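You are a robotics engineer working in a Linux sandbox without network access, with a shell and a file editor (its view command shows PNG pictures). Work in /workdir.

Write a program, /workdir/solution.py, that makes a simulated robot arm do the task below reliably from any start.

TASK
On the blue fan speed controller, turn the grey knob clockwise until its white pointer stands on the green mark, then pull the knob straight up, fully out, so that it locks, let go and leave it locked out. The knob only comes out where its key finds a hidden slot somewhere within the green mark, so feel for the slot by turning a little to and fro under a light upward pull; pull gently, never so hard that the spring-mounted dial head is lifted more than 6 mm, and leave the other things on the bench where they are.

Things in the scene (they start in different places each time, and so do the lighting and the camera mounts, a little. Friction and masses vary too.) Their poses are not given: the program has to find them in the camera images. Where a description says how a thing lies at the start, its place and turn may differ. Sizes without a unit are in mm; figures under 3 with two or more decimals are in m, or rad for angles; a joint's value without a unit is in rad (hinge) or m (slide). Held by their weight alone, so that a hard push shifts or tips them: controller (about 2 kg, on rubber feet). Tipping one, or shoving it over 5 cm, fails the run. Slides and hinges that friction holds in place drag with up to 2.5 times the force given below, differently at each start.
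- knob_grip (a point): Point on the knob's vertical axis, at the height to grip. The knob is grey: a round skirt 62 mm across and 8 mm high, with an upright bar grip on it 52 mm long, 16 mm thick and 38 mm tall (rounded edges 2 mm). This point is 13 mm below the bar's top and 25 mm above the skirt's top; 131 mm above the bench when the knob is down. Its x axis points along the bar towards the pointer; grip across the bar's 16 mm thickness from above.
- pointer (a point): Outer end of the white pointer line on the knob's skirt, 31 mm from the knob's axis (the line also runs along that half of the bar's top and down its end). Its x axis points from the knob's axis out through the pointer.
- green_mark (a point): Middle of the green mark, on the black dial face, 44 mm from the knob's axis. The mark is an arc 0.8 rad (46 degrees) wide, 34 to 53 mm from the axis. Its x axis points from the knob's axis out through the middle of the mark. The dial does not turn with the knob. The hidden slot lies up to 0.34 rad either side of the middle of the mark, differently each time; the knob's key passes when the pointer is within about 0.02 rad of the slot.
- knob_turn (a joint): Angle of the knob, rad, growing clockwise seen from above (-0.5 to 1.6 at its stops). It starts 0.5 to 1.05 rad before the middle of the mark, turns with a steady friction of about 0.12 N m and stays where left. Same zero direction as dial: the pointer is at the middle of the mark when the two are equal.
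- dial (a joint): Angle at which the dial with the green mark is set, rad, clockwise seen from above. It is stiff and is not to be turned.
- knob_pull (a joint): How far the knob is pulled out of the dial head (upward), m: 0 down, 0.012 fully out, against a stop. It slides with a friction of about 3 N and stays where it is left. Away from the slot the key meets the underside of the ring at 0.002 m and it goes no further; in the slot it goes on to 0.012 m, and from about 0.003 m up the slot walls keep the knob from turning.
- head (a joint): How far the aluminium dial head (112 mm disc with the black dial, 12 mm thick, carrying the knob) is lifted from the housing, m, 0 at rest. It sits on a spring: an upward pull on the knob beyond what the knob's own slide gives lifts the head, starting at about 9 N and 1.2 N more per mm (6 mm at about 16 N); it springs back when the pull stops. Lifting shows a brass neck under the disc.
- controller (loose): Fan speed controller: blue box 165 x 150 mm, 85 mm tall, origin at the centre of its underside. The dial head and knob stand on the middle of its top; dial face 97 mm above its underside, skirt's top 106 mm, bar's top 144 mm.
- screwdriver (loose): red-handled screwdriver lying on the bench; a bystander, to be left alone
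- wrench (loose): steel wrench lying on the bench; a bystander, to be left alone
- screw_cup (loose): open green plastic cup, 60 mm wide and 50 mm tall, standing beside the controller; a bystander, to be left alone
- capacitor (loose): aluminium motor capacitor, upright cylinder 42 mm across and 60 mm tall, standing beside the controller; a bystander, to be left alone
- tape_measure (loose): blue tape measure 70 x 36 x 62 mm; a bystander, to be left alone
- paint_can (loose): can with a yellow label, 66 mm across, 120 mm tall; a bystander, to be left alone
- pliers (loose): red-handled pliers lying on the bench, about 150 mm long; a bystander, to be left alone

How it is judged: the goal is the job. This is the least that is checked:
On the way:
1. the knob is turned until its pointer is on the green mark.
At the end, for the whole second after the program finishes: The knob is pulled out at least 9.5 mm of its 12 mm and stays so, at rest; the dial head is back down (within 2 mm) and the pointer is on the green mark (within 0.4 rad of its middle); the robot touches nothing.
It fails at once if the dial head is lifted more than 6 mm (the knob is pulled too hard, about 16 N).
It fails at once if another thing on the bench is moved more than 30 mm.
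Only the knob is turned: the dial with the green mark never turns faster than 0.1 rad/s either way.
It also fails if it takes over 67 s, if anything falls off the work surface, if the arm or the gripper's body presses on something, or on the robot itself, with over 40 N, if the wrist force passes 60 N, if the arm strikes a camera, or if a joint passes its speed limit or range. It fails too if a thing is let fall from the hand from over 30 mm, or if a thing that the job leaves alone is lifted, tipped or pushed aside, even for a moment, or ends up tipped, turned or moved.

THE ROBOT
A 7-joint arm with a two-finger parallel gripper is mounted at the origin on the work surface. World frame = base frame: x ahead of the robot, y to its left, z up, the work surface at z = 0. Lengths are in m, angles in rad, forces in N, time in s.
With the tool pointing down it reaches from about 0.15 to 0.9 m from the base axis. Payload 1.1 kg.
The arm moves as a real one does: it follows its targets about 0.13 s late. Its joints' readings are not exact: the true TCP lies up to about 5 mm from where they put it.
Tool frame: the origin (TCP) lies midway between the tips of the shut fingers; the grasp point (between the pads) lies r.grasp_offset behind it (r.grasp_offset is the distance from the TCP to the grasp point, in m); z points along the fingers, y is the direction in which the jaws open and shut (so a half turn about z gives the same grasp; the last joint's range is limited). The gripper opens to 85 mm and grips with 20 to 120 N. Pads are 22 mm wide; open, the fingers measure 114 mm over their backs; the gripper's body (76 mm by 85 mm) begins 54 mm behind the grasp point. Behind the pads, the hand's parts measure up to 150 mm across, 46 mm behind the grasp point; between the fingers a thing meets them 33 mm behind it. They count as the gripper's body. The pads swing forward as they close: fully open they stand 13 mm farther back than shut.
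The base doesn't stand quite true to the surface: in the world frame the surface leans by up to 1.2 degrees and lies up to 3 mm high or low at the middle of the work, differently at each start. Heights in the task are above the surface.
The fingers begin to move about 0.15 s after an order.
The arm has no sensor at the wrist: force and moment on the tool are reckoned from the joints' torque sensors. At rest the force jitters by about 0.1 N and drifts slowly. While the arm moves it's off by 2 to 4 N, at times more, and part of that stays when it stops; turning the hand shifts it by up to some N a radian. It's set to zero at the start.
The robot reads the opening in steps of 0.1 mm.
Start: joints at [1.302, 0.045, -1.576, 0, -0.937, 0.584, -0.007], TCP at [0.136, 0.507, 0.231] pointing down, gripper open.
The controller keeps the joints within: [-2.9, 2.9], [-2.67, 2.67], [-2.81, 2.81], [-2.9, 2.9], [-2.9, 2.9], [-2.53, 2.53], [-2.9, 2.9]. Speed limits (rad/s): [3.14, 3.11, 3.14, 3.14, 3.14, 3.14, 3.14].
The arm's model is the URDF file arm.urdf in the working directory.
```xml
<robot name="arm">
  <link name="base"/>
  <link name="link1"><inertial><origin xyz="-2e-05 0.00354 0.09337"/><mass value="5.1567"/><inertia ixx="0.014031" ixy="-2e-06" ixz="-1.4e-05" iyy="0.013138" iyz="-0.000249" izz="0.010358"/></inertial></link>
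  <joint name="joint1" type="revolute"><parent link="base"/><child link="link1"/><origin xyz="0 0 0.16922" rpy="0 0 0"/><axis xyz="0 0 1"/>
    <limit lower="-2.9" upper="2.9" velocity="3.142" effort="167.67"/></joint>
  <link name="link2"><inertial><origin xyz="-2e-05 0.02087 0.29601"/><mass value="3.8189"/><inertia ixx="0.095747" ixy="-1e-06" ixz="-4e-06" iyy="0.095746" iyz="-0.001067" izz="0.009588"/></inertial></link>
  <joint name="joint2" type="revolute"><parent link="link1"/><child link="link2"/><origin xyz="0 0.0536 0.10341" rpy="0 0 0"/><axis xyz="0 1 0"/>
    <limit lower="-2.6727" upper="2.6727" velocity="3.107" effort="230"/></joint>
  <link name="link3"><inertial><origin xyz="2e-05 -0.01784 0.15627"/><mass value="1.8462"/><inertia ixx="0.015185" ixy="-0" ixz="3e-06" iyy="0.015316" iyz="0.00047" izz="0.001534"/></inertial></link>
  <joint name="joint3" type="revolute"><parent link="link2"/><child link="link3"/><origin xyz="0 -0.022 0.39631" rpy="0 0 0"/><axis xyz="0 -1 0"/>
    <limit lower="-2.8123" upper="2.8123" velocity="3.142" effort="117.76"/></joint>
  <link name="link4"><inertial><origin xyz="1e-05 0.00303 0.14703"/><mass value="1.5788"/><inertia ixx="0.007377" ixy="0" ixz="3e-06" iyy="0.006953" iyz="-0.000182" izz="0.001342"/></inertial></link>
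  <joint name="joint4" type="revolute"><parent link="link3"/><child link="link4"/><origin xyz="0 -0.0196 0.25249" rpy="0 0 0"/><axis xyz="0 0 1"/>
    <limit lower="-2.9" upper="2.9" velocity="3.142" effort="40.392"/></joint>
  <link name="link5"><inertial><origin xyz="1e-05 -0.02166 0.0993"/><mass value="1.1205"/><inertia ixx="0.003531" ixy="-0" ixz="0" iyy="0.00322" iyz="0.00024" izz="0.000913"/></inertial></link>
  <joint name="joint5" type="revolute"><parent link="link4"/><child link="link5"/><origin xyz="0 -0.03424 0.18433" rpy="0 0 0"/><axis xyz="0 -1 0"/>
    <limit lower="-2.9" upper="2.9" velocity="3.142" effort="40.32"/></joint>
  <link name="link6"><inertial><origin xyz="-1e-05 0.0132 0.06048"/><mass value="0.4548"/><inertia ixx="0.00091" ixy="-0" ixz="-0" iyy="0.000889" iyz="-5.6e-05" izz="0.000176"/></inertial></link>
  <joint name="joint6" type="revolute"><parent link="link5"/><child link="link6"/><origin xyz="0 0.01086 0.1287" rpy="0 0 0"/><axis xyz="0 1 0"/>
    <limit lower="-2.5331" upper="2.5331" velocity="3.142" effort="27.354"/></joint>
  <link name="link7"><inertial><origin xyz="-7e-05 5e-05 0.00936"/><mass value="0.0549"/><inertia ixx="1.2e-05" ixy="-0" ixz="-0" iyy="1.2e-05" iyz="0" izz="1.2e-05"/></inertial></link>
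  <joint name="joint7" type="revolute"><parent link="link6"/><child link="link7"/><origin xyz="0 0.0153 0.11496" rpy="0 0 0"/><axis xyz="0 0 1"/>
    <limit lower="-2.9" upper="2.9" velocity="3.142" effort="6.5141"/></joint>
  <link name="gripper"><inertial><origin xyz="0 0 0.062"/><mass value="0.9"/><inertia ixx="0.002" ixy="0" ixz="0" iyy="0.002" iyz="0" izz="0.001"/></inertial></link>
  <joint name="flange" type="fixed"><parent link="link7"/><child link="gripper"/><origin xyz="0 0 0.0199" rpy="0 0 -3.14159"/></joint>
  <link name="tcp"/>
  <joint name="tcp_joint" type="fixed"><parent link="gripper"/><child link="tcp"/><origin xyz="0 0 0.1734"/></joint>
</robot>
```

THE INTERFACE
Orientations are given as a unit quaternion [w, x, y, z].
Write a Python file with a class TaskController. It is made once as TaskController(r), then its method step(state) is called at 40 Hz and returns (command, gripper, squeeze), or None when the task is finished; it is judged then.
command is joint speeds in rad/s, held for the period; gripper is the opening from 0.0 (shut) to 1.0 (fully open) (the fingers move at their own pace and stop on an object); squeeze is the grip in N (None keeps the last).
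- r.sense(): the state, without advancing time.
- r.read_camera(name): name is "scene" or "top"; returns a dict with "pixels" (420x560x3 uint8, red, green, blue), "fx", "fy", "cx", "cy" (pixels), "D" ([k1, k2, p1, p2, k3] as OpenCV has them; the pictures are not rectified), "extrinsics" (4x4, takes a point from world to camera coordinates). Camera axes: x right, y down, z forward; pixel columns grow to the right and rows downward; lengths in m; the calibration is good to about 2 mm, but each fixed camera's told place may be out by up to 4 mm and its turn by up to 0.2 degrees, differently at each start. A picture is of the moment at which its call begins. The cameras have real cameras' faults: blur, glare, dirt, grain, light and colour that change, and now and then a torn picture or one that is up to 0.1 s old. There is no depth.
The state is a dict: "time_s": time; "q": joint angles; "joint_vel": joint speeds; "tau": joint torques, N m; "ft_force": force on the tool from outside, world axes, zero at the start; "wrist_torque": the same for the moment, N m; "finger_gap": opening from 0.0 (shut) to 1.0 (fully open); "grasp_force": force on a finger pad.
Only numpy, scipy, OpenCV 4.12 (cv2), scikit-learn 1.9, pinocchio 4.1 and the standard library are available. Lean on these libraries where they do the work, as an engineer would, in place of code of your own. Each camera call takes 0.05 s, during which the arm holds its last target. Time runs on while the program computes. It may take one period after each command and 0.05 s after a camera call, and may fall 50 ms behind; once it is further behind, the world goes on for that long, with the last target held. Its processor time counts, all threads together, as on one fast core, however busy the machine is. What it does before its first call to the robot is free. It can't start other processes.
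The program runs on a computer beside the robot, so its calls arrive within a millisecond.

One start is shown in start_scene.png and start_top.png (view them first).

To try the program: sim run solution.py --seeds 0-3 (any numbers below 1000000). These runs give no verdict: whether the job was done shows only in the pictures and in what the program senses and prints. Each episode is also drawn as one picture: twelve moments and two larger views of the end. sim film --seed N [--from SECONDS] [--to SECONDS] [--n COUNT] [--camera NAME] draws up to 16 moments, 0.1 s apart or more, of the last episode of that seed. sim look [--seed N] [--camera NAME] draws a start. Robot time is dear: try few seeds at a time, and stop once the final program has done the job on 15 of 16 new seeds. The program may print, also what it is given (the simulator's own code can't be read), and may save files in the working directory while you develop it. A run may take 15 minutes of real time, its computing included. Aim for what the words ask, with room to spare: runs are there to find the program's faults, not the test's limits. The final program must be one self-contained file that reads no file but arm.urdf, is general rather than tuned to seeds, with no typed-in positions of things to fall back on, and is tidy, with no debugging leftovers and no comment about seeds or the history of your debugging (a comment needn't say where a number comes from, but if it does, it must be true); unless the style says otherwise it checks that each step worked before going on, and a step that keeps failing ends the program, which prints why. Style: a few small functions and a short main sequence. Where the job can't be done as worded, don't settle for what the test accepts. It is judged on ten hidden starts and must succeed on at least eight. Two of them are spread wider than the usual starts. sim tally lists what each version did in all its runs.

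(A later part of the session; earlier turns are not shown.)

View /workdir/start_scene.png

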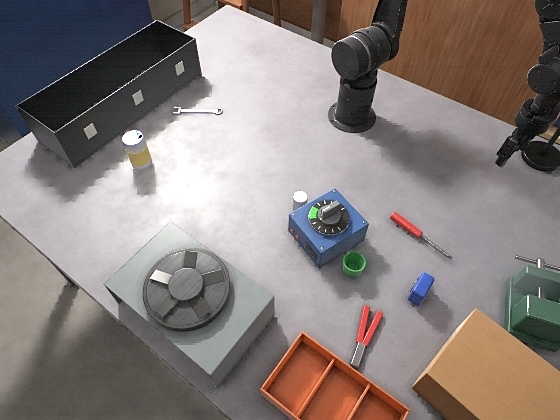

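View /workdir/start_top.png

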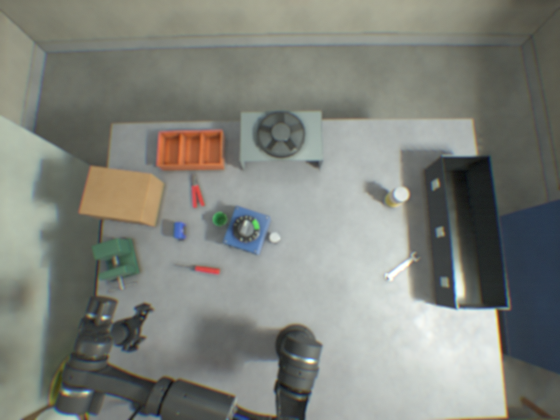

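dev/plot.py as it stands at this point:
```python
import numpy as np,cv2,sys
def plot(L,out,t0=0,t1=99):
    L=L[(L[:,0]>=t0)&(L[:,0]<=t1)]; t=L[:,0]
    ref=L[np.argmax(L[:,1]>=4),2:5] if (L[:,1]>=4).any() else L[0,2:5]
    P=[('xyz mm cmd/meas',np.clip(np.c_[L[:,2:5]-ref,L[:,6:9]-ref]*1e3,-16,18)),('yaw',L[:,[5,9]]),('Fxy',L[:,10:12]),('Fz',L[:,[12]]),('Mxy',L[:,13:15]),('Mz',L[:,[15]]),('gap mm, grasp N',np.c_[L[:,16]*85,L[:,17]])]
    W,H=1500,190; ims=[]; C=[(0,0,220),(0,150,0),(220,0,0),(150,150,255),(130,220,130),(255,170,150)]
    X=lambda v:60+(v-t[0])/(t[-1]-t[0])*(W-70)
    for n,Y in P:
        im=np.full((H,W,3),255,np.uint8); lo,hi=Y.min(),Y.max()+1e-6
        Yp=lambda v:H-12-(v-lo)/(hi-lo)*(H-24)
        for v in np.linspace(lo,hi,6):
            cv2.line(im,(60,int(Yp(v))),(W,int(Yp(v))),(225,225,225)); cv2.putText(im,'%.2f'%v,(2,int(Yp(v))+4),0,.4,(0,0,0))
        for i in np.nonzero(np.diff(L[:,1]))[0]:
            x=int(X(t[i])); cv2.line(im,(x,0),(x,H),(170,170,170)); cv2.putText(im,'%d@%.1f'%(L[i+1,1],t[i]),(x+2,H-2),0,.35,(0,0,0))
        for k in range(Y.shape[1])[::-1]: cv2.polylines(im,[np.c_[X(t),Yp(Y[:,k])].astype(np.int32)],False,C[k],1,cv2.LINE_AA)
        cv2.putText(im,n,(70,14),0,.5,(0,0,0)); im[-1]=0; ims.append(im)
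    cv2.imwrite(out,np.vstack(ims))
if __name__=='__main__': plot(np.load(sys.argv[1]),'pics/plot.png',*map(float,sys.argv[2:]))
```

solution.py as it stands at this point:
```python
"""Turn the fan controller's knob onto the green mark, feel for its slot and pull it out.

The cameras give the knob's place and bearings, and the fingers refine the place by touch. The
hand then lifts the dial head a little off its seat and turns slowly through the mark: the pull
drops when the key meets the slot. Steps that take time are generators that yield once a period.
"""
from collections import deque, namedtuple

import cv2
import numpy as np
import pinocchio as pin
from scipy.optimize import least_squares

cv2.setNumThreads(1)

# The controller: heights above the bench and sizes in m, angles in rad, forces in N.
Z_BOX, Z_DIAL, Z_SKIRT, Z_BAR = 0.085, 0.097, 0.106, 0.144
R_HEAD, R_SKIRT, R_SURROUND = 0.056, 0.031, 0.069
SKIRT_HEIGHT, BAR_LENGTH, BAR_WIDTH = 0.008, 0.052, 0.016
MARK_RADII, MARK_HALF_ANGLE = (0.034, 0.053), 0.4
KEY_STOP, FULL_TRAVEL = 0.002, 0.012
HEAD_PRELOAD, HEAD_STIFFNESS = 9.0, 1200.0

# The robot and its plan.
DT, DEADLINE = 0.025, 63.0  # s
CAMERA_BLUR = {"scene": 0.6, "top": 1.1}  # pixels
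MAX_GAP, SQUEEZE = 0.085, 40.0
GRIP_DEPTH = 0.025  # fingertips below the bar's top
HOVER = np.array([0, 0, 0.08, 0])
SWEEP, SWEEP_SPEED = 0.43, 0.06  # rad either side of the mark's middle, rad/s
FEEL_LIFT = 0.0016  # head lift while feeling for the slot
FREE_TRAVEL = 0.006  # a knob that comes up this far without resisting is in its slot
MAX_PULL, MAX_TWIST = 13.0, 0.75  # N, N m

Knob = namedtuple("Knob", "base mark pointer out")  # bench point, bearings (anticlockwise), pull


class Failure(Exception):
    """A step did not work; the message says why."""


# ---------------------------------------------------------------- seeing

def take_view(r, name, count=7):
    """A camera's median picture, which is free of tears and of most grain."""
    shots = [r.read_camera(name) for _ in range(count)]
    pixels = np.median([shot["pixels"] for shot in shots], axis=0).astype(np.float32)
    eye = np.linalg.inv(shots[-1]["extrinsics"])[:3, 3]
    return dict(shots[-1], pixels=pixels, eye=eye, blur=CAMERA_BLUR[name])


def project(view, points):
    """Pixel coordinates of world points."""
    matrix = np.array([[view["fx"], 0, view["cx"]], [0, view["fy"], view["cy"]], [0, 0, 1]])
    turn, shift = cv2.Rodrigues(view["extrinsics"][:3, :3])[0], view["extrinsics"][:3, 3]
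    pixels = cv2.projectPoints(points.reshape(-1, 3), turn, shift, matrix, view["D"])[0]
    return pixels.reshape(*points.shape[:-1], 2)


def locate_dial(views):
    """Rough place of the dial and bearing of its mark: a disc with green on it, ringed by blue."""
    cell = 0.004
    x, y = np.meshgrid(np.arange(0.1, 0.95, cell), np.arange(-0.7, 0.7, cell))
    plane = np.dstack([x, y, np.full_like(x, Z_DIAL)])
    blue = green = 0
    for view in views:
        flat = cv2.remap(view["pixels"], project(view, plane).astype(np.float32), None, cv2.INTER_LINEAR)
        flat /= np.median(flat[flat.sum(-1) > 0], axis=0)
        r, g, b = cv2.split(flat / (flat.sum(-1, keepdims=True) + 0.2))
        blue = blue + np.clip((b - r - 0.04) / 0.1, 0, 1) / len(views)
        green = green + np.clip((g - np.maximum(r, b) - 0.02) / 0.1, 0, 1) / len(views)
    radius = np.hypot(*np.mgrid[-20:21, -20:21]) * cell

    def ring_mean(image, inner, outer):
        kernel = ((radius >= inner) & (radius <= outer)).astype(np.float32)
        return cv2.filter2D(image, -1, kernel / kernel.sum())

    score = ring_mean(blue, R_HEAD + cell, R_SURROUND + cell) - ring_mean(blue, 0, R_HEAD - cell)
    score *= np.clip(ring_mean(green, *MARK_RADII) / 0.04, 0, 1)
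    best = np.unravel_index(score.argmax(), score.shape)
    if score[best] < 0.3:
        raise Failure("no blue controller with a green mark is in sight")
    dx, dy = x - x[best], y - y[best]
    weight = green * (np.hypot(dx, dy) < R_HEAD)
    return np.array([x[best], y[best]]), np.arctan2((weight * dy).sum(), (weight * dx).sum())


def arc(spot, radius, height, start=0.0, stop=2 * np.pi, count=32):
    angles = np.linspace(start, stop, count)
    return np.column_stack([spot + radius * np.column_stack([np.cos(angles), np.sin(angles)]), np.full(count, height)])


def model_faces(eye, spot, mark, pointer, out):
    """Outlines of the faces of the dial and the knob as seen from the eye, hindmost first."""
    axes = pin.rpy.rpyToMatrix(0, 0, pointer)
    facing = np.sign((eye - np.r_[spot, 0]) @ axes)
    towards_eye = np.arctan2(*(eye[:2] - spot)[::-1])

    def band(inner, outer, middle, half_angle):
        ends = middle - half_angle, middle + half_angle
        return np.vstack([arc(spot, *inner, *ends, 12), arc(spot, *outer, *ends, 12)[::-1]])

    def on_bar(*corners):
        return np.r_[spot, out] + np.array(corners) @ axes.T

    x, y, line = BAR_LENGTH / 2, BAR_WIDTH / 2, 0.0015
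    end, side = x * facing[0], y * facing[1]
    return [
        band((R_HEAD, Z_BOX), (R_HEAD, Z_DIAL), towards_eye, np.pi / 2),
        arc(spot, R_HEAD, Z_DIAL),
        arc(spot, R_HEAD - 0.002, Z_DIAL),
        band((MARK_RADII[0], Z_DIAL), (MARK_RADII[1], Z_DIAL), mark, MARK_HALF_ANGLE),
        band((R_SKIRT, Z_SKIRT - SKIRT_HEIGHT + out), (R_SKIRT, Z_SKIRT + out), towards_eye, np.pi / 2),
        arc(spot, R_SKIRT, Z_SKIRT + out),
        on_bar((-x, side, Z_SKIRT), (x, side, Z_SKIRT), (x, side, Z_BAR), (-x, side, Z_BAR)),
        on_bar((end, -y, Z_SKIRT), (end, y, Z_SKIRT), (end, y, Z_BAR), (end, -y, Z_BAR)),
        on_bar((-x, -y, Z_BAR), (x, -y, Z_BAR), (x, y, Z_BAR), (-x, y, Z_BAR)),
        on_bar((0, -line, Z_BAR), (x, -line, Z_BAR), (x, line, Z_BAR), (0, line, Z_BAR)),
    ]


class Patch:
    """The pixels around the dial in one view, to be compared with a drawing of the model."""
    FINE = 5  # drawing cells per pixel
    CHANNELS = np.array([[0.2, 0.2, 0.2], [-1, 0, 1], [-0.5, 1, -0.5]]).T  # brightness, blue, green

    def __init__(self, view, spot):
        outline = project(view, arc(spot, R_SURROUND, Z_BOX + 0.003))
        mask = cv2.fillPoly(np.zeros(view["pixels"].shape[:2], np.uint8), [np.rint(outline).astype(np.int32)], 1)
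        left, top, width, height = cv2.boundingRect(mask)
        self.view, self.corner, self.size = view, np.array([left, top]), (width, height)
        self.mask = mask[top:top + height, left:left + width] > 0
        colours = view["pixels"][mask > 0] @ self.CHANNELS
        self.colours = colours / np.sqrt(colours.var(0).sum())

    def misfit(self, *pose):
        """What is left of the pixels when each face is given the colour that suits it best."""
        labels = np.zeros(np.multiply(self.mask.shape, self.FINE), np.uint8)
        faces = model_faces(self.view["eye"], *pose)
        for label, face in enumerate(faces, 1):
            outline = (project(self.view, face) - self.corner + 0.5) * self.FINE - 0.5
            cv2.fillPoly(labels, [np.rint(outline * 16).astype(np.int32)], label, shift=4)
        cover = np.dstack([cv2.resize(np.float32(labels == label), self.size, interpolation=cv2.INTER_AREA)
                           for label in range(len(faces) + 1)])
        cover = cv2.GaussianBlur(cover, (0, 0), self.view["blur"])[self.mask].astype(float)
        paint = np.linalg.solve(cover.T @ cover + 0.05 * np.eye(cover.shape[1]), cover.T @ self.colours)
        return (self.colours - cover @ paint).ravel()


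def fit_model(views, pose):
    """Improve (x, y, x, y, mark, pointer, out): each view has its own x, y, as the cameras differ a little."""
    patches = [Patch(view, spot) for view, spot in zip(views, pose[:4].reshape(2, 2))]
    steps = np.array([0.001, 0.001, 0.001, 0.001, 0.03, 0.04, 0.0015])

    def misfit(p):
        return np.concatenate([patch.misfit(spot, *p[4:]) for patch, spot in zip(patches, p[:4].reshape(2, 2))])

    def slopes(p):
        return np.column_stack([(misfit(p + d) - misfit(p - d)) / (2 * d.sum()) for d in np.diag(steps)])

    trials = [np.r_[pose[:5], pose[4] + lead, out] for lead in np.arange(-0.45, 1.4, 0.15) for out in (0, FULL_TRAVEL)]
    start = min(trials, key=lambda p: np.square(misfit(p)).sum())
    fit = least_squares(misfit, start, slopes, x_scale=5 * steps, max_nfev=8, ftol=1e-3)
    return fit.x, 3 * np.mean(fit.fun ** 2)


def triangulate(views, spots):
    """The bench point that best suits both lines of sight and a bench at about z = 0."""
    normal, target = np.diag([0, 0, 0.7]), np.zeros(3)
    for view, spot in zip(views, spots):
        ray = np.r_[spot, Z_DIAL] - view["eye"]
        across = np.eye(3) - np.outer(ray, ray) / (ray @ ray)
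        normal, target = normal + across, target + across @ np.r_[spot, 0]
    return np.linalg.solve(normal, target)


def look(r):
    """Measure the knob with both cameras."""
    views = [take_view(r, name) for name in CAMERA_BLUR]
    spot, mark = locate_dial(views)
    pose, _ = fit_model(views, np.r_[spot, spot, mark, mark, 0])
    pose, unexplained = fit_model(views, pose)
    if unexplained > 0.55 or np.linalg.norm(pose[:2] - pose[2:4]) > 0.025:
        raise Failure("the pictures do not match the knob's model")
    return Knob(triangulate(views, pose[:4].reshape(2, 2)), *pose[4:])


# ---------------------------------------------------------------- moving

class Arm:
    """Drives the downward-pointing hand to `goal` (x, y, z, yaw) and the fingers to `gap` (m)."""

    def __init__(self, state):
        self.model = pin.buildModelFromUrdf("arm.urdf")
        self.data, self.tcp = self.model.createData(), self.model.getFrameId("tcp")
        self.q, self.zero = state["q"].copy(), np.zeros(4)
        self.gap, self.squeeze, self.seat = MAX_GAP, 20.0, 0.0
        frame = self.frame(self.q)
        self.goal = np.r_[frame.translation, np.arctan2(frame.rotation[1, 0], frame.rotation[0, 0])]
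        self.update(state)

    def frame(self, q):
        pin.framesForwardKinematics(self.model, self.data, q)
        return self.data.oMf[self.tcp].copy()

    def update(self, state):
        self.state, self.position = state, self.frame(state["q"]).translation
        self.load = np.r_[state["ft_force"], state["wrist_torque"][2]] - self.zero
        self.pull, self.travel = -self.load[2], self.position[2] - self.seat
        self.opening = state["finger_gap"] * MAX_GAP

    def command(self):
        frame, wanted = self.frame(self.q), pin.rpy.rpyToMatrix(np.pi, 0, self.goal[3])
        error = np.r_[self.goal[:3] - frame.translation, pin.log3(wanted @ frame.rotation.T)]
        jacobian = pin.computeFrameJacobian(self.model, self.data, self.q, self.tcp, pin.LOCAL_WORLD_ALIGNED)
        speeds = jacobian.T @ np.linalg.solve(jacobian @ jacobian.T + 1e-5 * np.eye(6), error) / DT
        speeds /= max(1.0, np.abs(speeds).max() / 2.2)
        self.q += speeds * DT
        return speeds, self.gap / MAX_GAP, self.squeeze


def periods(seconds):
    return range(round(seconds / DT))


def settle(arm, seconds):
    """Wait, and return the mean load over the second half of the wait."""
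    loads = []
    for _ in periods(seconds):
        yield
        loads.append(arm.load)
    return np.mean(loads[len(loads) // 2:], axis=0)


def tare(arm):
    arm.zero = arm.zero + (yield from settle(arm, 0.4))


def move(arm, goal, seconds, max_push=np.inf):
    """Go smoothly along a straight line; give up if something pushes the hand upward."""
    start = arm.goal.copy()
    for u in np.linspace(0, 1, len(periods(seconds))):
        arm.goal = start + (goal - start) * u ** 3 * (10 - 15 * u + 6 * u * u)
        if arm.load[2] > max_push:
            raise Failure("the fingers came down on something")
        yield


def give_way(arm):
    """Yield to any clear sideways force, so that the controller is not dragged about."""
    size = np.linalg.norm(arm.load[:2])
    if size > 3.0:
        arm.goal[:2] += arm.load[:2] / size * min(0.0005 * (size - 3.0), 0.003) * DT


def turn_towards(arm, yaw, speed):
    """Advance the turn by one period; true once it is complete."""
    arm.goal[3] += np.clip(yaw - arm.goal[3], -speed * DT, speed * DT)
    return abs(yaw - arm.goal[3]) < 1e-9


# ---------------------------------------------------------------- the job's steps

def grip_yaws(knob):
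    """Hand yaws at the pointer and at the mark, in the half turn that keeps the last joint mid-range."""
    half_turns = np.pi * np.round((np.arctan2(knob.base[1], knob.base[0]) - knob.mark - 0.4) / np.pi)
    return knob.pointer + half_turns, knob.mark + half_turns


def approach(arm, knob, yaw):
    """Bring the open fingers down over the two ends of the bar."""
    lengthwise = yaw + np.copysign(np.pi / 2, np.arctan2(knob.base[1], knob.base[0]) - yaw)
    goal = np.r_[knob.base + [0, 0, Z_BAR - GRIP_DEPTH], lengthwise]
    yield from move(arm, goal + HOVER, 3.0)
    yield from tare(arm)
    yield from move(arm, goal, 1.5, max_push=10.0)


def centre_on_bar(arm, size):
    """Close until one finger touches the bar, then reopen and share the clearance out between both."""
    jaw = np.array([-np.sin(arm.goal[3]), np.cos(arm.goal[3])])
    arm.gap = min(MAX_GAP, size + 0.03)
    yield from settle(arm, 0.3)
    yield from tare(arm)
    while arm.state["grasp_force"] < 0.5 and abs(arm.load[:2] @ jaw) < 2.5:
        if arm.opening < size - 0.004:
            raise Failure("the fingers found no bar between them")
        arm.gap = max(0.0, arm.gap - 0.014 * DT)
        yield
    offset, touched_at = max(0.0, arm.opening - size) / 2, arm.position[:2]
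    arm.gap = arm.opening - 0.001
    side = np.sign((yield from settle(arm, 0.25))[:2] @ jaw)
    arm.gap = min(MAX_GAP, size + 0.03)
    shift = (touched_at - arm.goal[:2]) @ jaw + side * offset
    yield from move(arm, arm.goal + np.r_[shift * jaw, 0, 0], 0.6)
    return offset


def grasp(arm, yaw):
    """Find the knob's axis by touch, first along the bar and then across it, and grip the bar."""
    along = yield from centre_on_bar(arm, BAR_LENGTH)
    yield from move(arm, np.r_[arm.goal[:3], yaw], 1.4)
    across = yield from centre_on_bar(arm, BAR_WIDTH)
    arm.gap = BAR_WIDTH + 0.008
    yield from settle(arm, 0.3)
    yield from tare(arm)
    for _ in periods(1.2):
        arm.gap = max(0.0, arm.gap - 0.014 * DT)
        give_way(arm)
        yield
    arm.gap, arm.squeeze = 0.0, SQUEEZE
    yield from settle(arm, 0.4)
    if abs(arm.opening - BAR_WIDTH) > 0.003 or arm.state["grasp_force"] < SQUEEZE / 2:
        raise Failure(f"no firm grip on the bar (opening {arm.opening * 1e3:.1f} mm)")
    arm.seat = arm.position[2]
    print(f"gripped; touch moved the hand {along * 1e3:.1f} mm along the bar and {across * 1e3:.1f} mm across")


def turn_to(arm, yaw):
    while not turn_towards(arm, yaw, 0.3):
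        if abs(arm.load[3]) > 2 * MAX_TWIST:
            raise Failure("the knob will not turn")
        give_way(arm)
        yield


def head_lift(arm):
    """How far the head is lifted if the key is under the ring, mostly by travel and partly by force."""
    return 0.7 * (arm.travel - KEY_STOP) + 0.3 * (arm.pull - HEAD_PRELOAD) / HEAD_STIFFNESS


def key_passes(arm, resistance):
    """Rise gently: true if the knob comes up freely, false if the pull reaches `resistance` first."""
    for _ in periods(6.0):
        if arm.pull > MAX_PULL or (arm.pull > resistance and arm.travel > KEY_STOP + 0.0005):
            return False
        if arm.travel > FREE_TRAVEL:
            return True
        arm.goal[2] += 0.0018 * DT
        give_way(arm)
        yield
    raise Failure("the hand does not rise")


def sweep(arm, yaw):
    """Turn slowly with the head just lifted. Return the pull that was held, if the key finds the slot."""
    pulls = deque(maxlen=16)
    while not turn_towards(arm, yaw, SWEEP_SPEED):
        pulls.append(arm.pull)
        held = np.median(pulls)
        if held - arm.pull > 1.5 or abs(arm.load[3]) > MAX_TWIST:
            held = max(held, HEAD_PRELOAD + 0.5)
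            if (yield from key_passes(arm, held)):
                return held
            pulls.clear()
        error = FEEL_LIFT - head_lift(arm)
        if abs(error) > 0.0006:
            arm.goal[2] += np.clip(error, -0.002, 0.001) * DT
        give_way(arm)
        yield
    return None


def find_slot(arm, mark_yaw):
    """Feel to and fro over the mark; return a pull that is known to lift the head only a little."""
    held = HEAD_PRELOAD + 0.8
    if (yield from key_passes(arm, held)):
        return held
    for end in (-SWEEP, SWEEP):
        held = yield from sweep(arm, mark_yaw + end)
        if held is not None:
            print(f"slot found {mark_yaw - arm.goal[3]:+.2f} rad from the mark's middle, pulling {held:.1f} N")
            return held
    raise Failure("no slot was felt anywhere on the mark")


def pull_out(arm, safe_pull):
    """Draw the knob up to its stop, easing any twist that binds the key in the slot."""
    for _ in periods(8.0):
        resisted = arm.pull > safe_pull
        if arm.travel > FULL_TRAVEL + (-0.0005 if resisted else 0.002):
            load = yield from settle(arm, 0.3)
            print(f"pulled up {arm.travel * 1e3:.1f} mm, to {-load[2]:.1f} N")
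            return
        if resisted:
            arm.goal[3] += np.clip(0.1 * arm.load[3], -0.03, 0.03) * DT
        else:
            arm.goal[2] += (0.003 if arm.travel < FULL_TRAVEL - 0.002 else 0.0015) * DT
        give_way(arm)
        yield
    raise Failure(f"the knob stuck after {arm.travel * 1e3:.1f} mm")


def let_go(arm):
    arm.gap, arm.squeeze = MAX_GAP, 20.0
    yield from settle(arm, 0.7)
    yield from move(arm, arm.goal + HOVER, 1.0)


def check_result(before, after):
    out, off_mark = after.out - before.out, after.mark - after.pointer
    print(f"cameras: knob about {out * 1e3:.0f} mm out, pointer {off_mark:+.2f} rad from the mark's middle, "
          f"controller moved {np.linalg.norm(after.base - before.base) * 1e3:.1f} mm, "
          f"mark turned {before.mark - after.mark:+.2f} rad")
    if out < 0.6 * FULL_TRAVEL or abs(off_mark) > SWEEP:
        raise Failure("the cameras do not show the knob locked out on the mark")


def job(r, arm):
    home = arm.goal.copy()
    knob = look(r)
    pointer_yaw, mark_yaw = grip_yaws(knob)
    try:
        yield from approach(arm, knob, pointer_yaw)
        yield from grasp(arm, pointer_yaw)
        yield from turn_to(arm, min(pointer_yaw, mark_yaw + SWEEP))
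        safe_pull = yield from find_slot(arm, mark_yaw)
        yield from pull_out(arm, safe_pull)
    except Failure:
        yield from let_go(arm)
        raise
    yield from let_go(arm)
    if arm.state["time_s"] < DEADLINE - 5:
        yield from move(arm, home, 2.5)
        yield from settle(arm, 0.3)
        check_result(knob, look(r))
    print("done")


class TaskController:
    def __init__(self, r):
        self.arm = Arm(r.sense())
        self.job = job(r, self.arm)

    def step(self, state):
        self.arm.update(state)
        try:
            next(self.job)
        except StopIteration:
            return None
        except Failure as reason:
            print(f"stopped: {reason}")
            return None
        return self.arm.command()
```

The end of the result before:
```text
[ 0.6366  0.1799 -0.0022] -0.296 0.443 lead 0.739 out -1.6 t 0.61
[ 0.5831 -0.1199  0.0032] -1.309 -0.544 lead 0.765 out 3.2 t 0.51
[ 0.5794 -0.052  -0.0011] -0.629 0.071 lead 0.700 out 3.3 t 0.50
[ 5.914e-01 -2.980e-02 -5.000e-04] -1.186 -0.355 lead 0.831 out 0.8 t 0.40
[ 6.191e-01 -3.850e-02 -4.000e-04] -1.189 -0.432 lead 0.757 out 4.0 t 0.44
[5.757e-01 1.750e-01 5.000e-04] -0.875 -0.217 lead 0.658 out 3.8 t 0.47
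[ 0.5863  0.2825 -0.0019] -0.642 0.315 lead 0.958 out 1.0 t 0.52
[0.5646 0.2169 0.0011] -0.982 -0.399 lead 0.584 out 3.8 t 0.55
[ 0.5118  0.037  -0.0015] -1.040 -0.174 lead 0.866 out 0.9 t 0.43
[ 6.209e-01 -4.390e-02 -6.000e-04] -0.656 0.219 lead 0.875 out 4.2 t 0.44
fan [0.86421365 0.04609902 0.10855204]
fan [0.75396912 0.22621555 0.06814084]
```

```bash
cd /workdir; cat solution.py dev/tail.py > dev/logged.py; sim run dev/logged.py --seeds 0-2
```

```text
seed 0: ran (39.31 s, 0.86 s of it while the program computed)
  peaks (forces smoothed over 0.04 s; joint_speed as a share of its limit): {'wrist_N': 19.78, 'joint_speed': 0.64}
  printed:
    gripped; touch moved the hand 3.0 mm along the bar and 15.0 mm across
    slot found +0.10 rad from the mark's middle, pulling 12.8 N
    pulled up 13.3 mm, to 13.0 N
    cameras: knob about 10 mm out, pointer +0.05 rad from the mark's middle, controller moved 18.2 mm, mark turned +0.04 rad
    done
    key 258337
seed 1: ran (51.36 s, 0.51 s of it while the program computed)
  peaks (forces smoothed over 0.04 s; joint_speed as a share of its limit): {'wrist_N': 22.75, 'joint_speed': 0.64}
  printed:
    gripped; touch moved the hand 0.2 mm along the bar and 15.0 mm across
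    stopped: no slot was felt anywhere on the mark
    key 237536
seed 2: ran (36.29 s, 0.97 s of it while the program computed)
  peaks (forces smoothed over 0.04 s; joint_speed as a share of its limit): {'wrist_N': 11.53, 'joint_speed': 0.64}
  printed:
    gripped; touch moved the hand 0.0 mm along the bar and 8.6 mm across
    slot found -0.24 rad from the mark's middle, pulling 10.0 N
    pulled up 14.3 mm, to 10.1 N
    cameras: knob about 11 mm out, pointer -0.26 rad from the mark's middle, controller moved 3.0 mm, mark turned +0.00 rad
    done
    key 278367
seed 0 drawn, picture: /workdir/pics/film_15_0.png
seed 1 drawn, picture: /workdir/pics/film_15_1.png
seed 2 drawn, picture: /workdir/pics/film_15_2.png
3 run
```

```bash
cd /workdir; python dev/plot.py data/log_237536.npy 5 30; cp pics/plot.png pics/plot_a.png;  python dev/plot.py data/log_278367.npy 5 32
```

View /workdir/pics/plot_a.png

View /workdir/pics/plot.png

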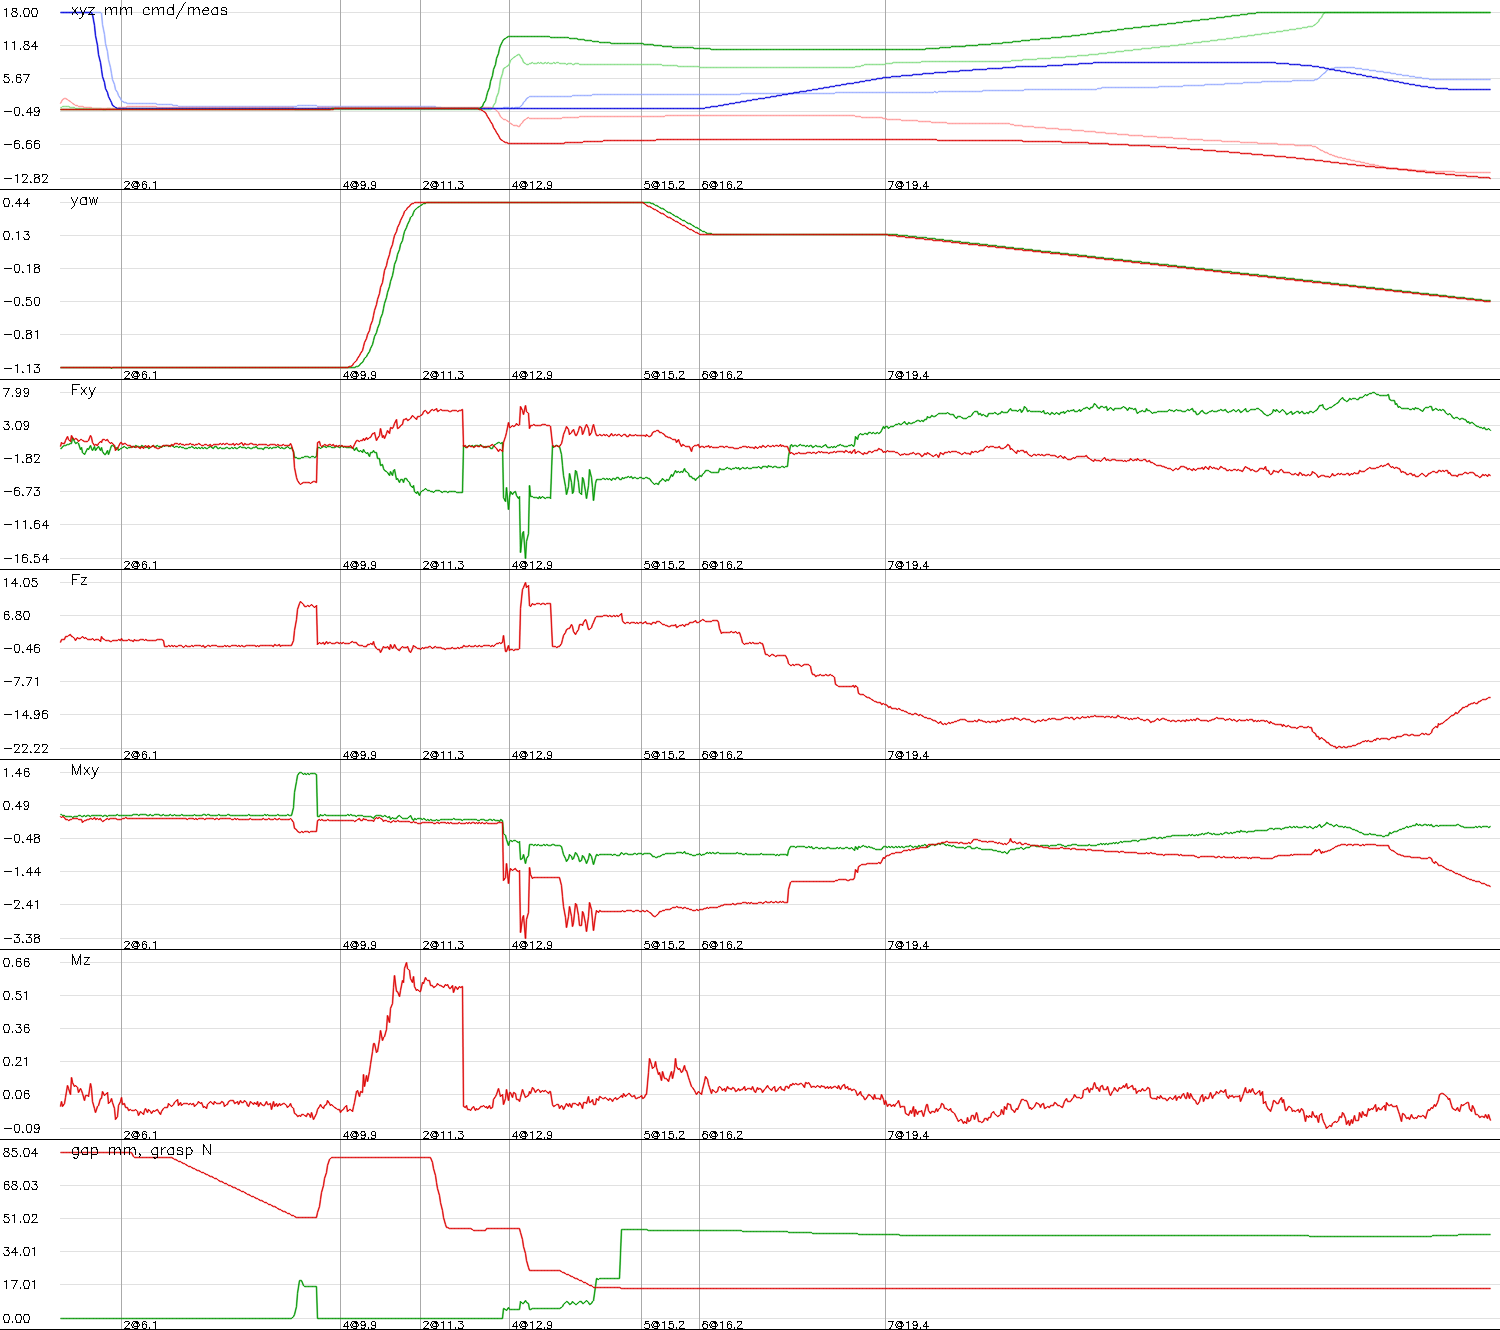

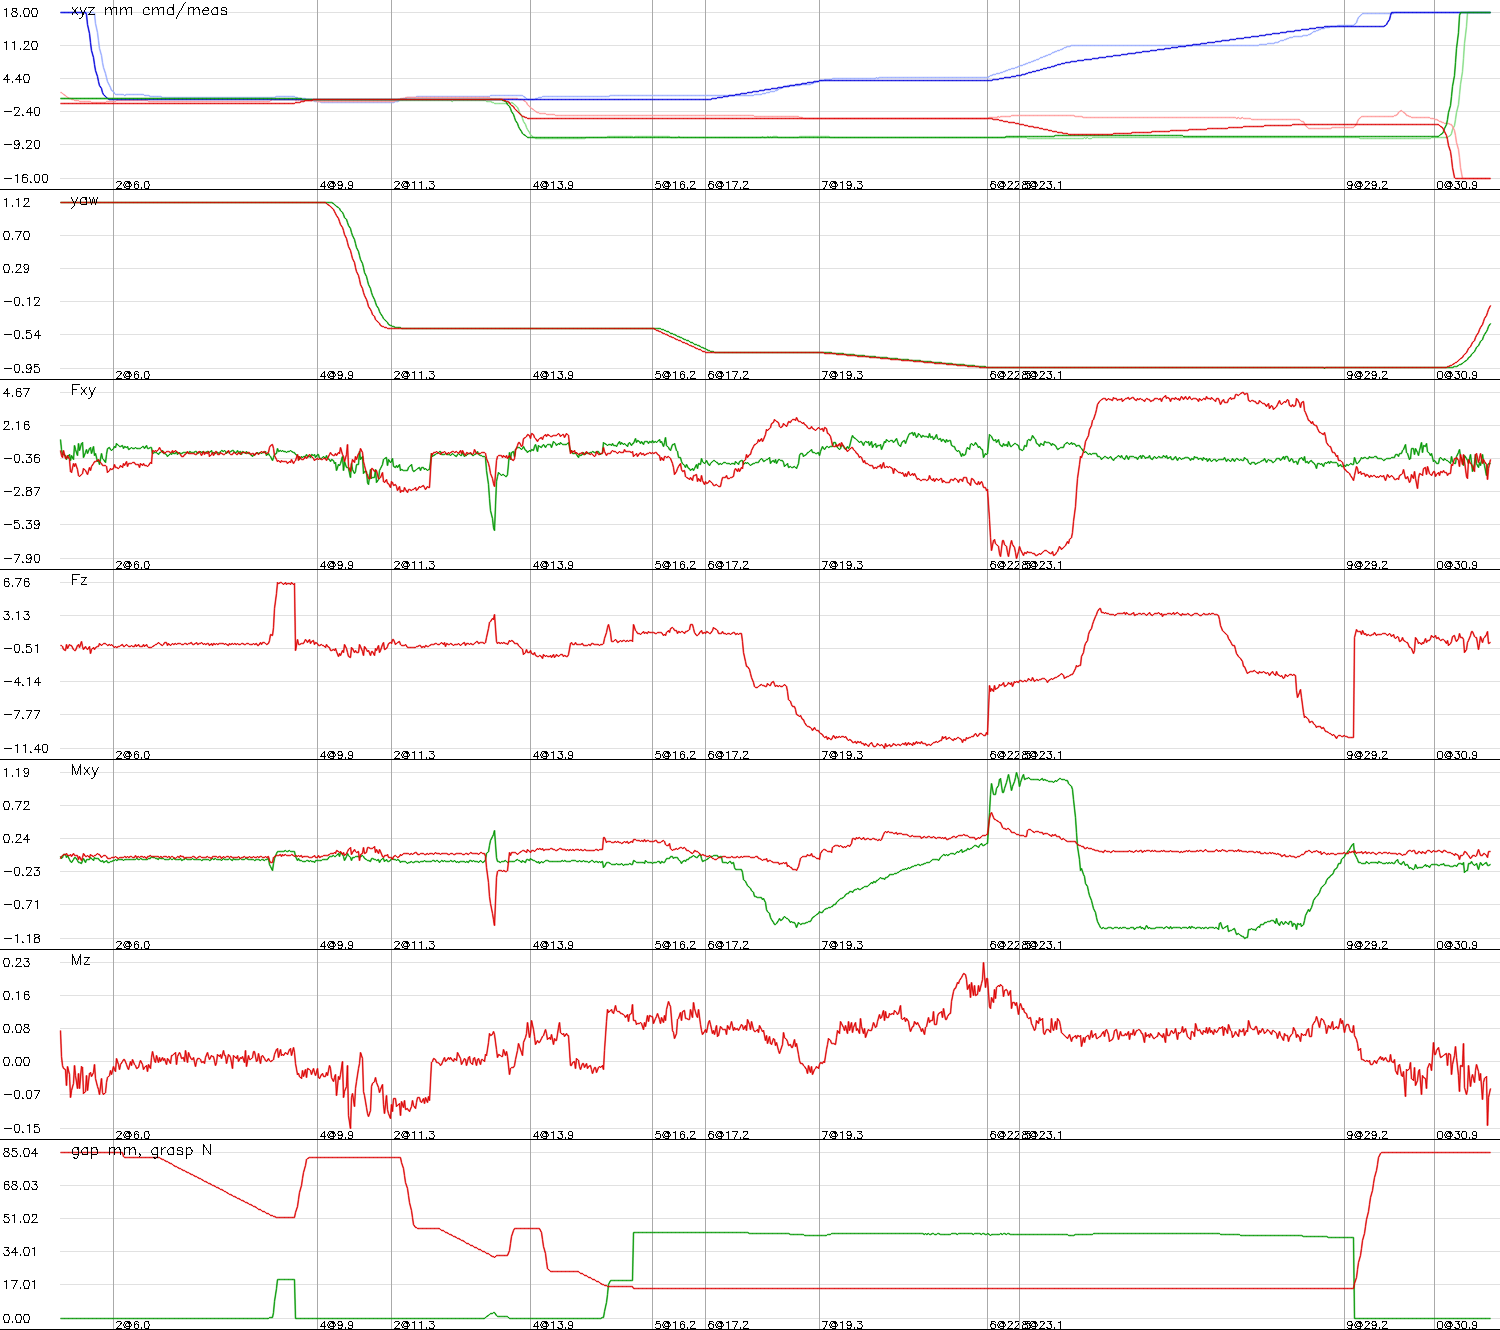

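```bash
cd /workdir; python - <<'E'
s=open('solution.py').read()
def rep(a,b,n=1):
    global s
    assert s.count(a)>=1,a
    s=s.replace(a,b)
def between(a,b,new):
    global s
    i=s.index(a); j=s.index(b,i); s=s[:i]+new+s[j:]
between('class Arm:','    def command','''class Arm:
    """Drives the downward-pointing hand to `goal` (x, y, z, yaw) and the fingers to `gap` (m)."""

    def __init__(self, state):
        self.model = pin.buildModelFromUrdf("arm.urdf")
        self.data, self.tcp = self.model.createData(), self.model.getFrameId("tcp")
        self.q = state["q"].copy()
        frame = self.frame(self.q)
        self.goal = np.r_[frame.translation, np.arctan2(frame.rotation[1, 0], frame.rotation[0, 0])]
        self.gap, self.squeeze = MAX_GAP, 20.0
        self.seat = 0.0  # the hand's height when it grips the knob that is down
        self.zero, self.zero_yaw, self.drift = np.zeros(4), self.goal[3], np.zeros(4)  # drift is per rad of yaw
        self.update(state)

    def frame(self, q):
        pin.framesForwardKinematics(self.model, self.data, q)
        return self.data.oMf[self.tcp].copy()

    def update(self, state):
        """Take in the readings; `load` is the force on the hand and the moment about the vertical."""
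        self.state, self.position = state, self.frame(state["q"]).translation
        zero = self.zero + self.drift * (self.goal[3] - self.zero_yaw)
        self.load = np.r_[state["ft_force"], state["wrist_torque"][2]] - zero
        self.pull, self.twist = -self.load[2], self.load[3]
        self.travel, self.opening = self.position[2] - self.seat, state["finger_gap"] * MAX_GAP

''')
between('def settle','def move','''def settle(arm, seconds):
    """Wait, and return the mean load meanwhile."""
    loads = []
    for _ in periods(seconds):
        yield
        loads.append(arm.load)
    return np.mean(loads, axis=0)


def tare(arm):
    """Let the free hand come to rest and zero its load; return the load that was taken off."""
    yield from settle(arm, 0.3)
    load = yield from settle(arm, 0.2)
    arm.zero = arm.zero + arm.drift * (arm.goal[3] - arm.zero_yaw) + load
    arm.zero_yaw = arm.goal[3]
    arm.update(arm.state)
    return load


''')
between('def give_way','def turn_towards','')
between('def grip_yaws','def head_lift','''def grip_yaws(knob):
    """Hand yaws at the pointer and at the mark, in the half turn that keeps the last joint mid-range."""
    bearing = np.arctan2(knob.base[1], knob.base[0])
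    half_turns = np.pi * np.round((bearing - knob.pointer + QUARTER / 2) / np.pi)
    return knob.pointer + half_turns, knob.mark + half_turns


def approach(arm, knob, yaw):
    """Bring the open fingers down over the two ends of the bar."""
    goal = np.r_[knob.base + [0, 0, Z_BAR - GRIP_DEPTH], yaw - QUARTER]
    yield from move(arm, goal + HOVER, 3.0)
    yield from tare(arm)
    yield from move(arm, goal, 1.5, max_push=10.0)


def touch_bar(arm, size, jaw):
    """Close slowly until a finger touches the bar; return how far along `jaw` its middle is from the goal."""
    yield from tare(arm)
    while arm.state["grasp_force"] < 0.5 and abs(arm.load[:2] @ jaw) < 2.5:
        if arm.opening < size - 0.004:
            raise Failure("the fingers found no bar between them")
        arm.gap = max(0.0, arm.gap - CLOSING_SPEED * DT)
        yield
    clearance, lag = max(0.0, arm.opening - size), (arm.position - arm.goal[:3])[:2] @ jaw
    arm.gap = arm.opening - 0.0005
    push = (yield from settle(arm, 0.2))[:2] @ jaw
    return lag + np.copysign(clearance / 2, push)


def centre_on_bar(arm, size):
    """Shift the hand along its jaws until both fingers meet the bar together."""
    jaw, start = np.array([-np.sin(arm.goal[3]), np.cos(arm.goal[3])]), arm.goal[:2].copy()
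    for _ in range(4):
        offset = yield from touch_bar(arm, size, jaw)
        arm.gap = max(arm.opening + 0.003, size + 0.008)
        yield from move(arm, arm.goal + np.r_[offset * jaw, 0, 0], 0.5)
        arm.gap = size + 0.008
        if abs(offset) < 0.0015:
            return (arm.goal[:2] - start) @ jaw
    raise Failure("the fingers could not be centred on the bar")


def quarter_turn(arm):
    """Swing the open fingers round the bar, and learn how turning the hand shifts the load's zero."""
    arm.gap = MAX_GAP
    yield from tare(arm)
    yield from move(arm, arm.goal + [0, 0, 0, QUARTER], 1.3)
    arm.gap = BAR_WIDTH + 0.036
    arm.drift = (yield from tare(arm)) / QUARTER


def grasp(arm):
    """Find the knob's axis by touch, first along the bar and then across it, and grip the bar."""
    along = yield from centre_on_bar(arm, BAR_LENGTH)
    yield from quarter_turn(arm)
    across = yield from centre_on_bar(arm, BAR_WIDTH)
    yield from tare(arm)
    while arm.gap > BAR_WIDTH - 0.003:
        arm.gap -= CLOSING_SPEED * DT
        yield
    arm.gap, arm.squeeze = 0.0, SQUEEZE
    yield from settle(arm, 0.4)
    if abs(arm.opening - BAR_WIDTH) > 0.003 or arm.state["grasp_force"] < SQUEEZE / 2:
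        raise Failure(f"no firm grip on the bar (opening {arm.opening * 1e3:.1f} mm)")
    arm.seat = arm.position[2]
    print(f"gripped; touch moved the hand {along * 1e3:.1f} mm along the bar and {across * 1e3:.1f} mm across")


def turn_to(arm, yaw):
    while not turn_towards(arm, yaw, 0.3):
        if abs(arm.twist) > 1.5 * MAX_TWIST:
            raise Failure("the knob will not turn")
        yield


''')
rep("        give_way(arm)\n","")
rep("abs(arm.load[3])","abs(arm.twist)"); rep("0.1 * arm.load[3]","0.1 * arm.twist")
rep("grasp(arm, pointer_yaw)","grasp(arm)")
rep("MAX_GAP, SQUEEZE = 0.085, 40.0","MAX_GAP, CLOSING_SPEED, SQUEEZE = 0.085, 0.014, 40.0  # m, m/s, N\nQUARTER = np.pi / 2")
rep("(-0.0005 if resisted else 0.002)","(-0.0005 if resisted else 0.0015)")
open('solution.py','w').write(s)
E
cat solution.py dev/tail.py > dev/logged.py; sim run dev/logged.py --seeds 0-3
```

```text
seed 0: ran (44.22 s, 0.97 s of it while the program computed)
  peaks (forces smoothed over 0.04 s; joint_speed as a share of its limit): {'wrist_N': 11.0, 'joint_speed': 0.67}
  printed:
    gripped; touch moved the hand 3.8 mm along the bar and -4.3 mm across
    slot found +0.07 rad from the mark's middle, pulling 10.3 N
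    pulled up 13.7 mm, to 10.1 N
    cameras: knob about 11 mm out, pointer +0.04 rad from the mark's middle, controller moved 0.8 mm, mark turned +0.02 rad
    done
    key 258337
seed 1: ran (44.58 s, 0.96 s of it while the program computed)
  peaks (forces smoothed over 0.04 s; joint_speed as a share of its limit): {'wrist_N': 11.43, 'joint_speed': 0.67}
  printed:
    gripped; touch moved the hand 0.2 mm along the bar and -8.2 mm across
    slot found +0.22 rad from the mark's middle, pulling 10.7 N
    pulled up 13.6 mm, to 11.1 N
    cameras: knob about 13 mm out, pointer +0.19 rad from the mark's middle, controller moved 1.4 mm, mark turned +0.01 rad
    done
    key 237536
seed 2: ran (36.34 s, 0.89 s of it while the program computed)
  peaks (forces smoothed over 0.04 s; joint_speed as a share of its limit): {'wrist_N': 10.7, 'joint_speed': 0.67}
  printed:
    gripped; touch moved the hand 0.7 mm along the bar and -7.8 mm across
    slot found -0.25 rad from the mark's middle, pulling 9.5 N
    pulled up 13.0 mm, to 9.6 N
    cameras: knob about 12 mm out, pointer -0.23 rad from the mark's middle, controller moved 1.0 mm, mark turned +0.00 rad
    done
    key 278367
seed 3: ran (41.69 s, 1.07 s of it while the program computed)
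  peaks (forces smoothed over 0.04 s; joint_speed as a share of its limit): {'wrist_N': 10.77, 'joint_speed': 0.67}
  printed:
    gripped; touch moved the hand -2.0 mm along the bar and -3.0 mm across
    slot found -0.06 rad from the mark's middle, pulling 11.7 N
    pulled up 13.6 mm, to 11.8 N
    cameras: knob about 13 mm out, pointer -0.06 rad from the mark's middle, controller moved 1.5 mm, mark turned +0.02 rad
    done
    key 274506
seed 0 drawn, picture: /workdir/pics/film_19_0.png
seed 1 drawn, picture: /workdir/pics/film_19_1.png
seed 2 drawn, picture: /workdir/pics/film_19_2.png
seed 3 drawn, picture: /workdir/pics/film_19_3.png
4 run
```

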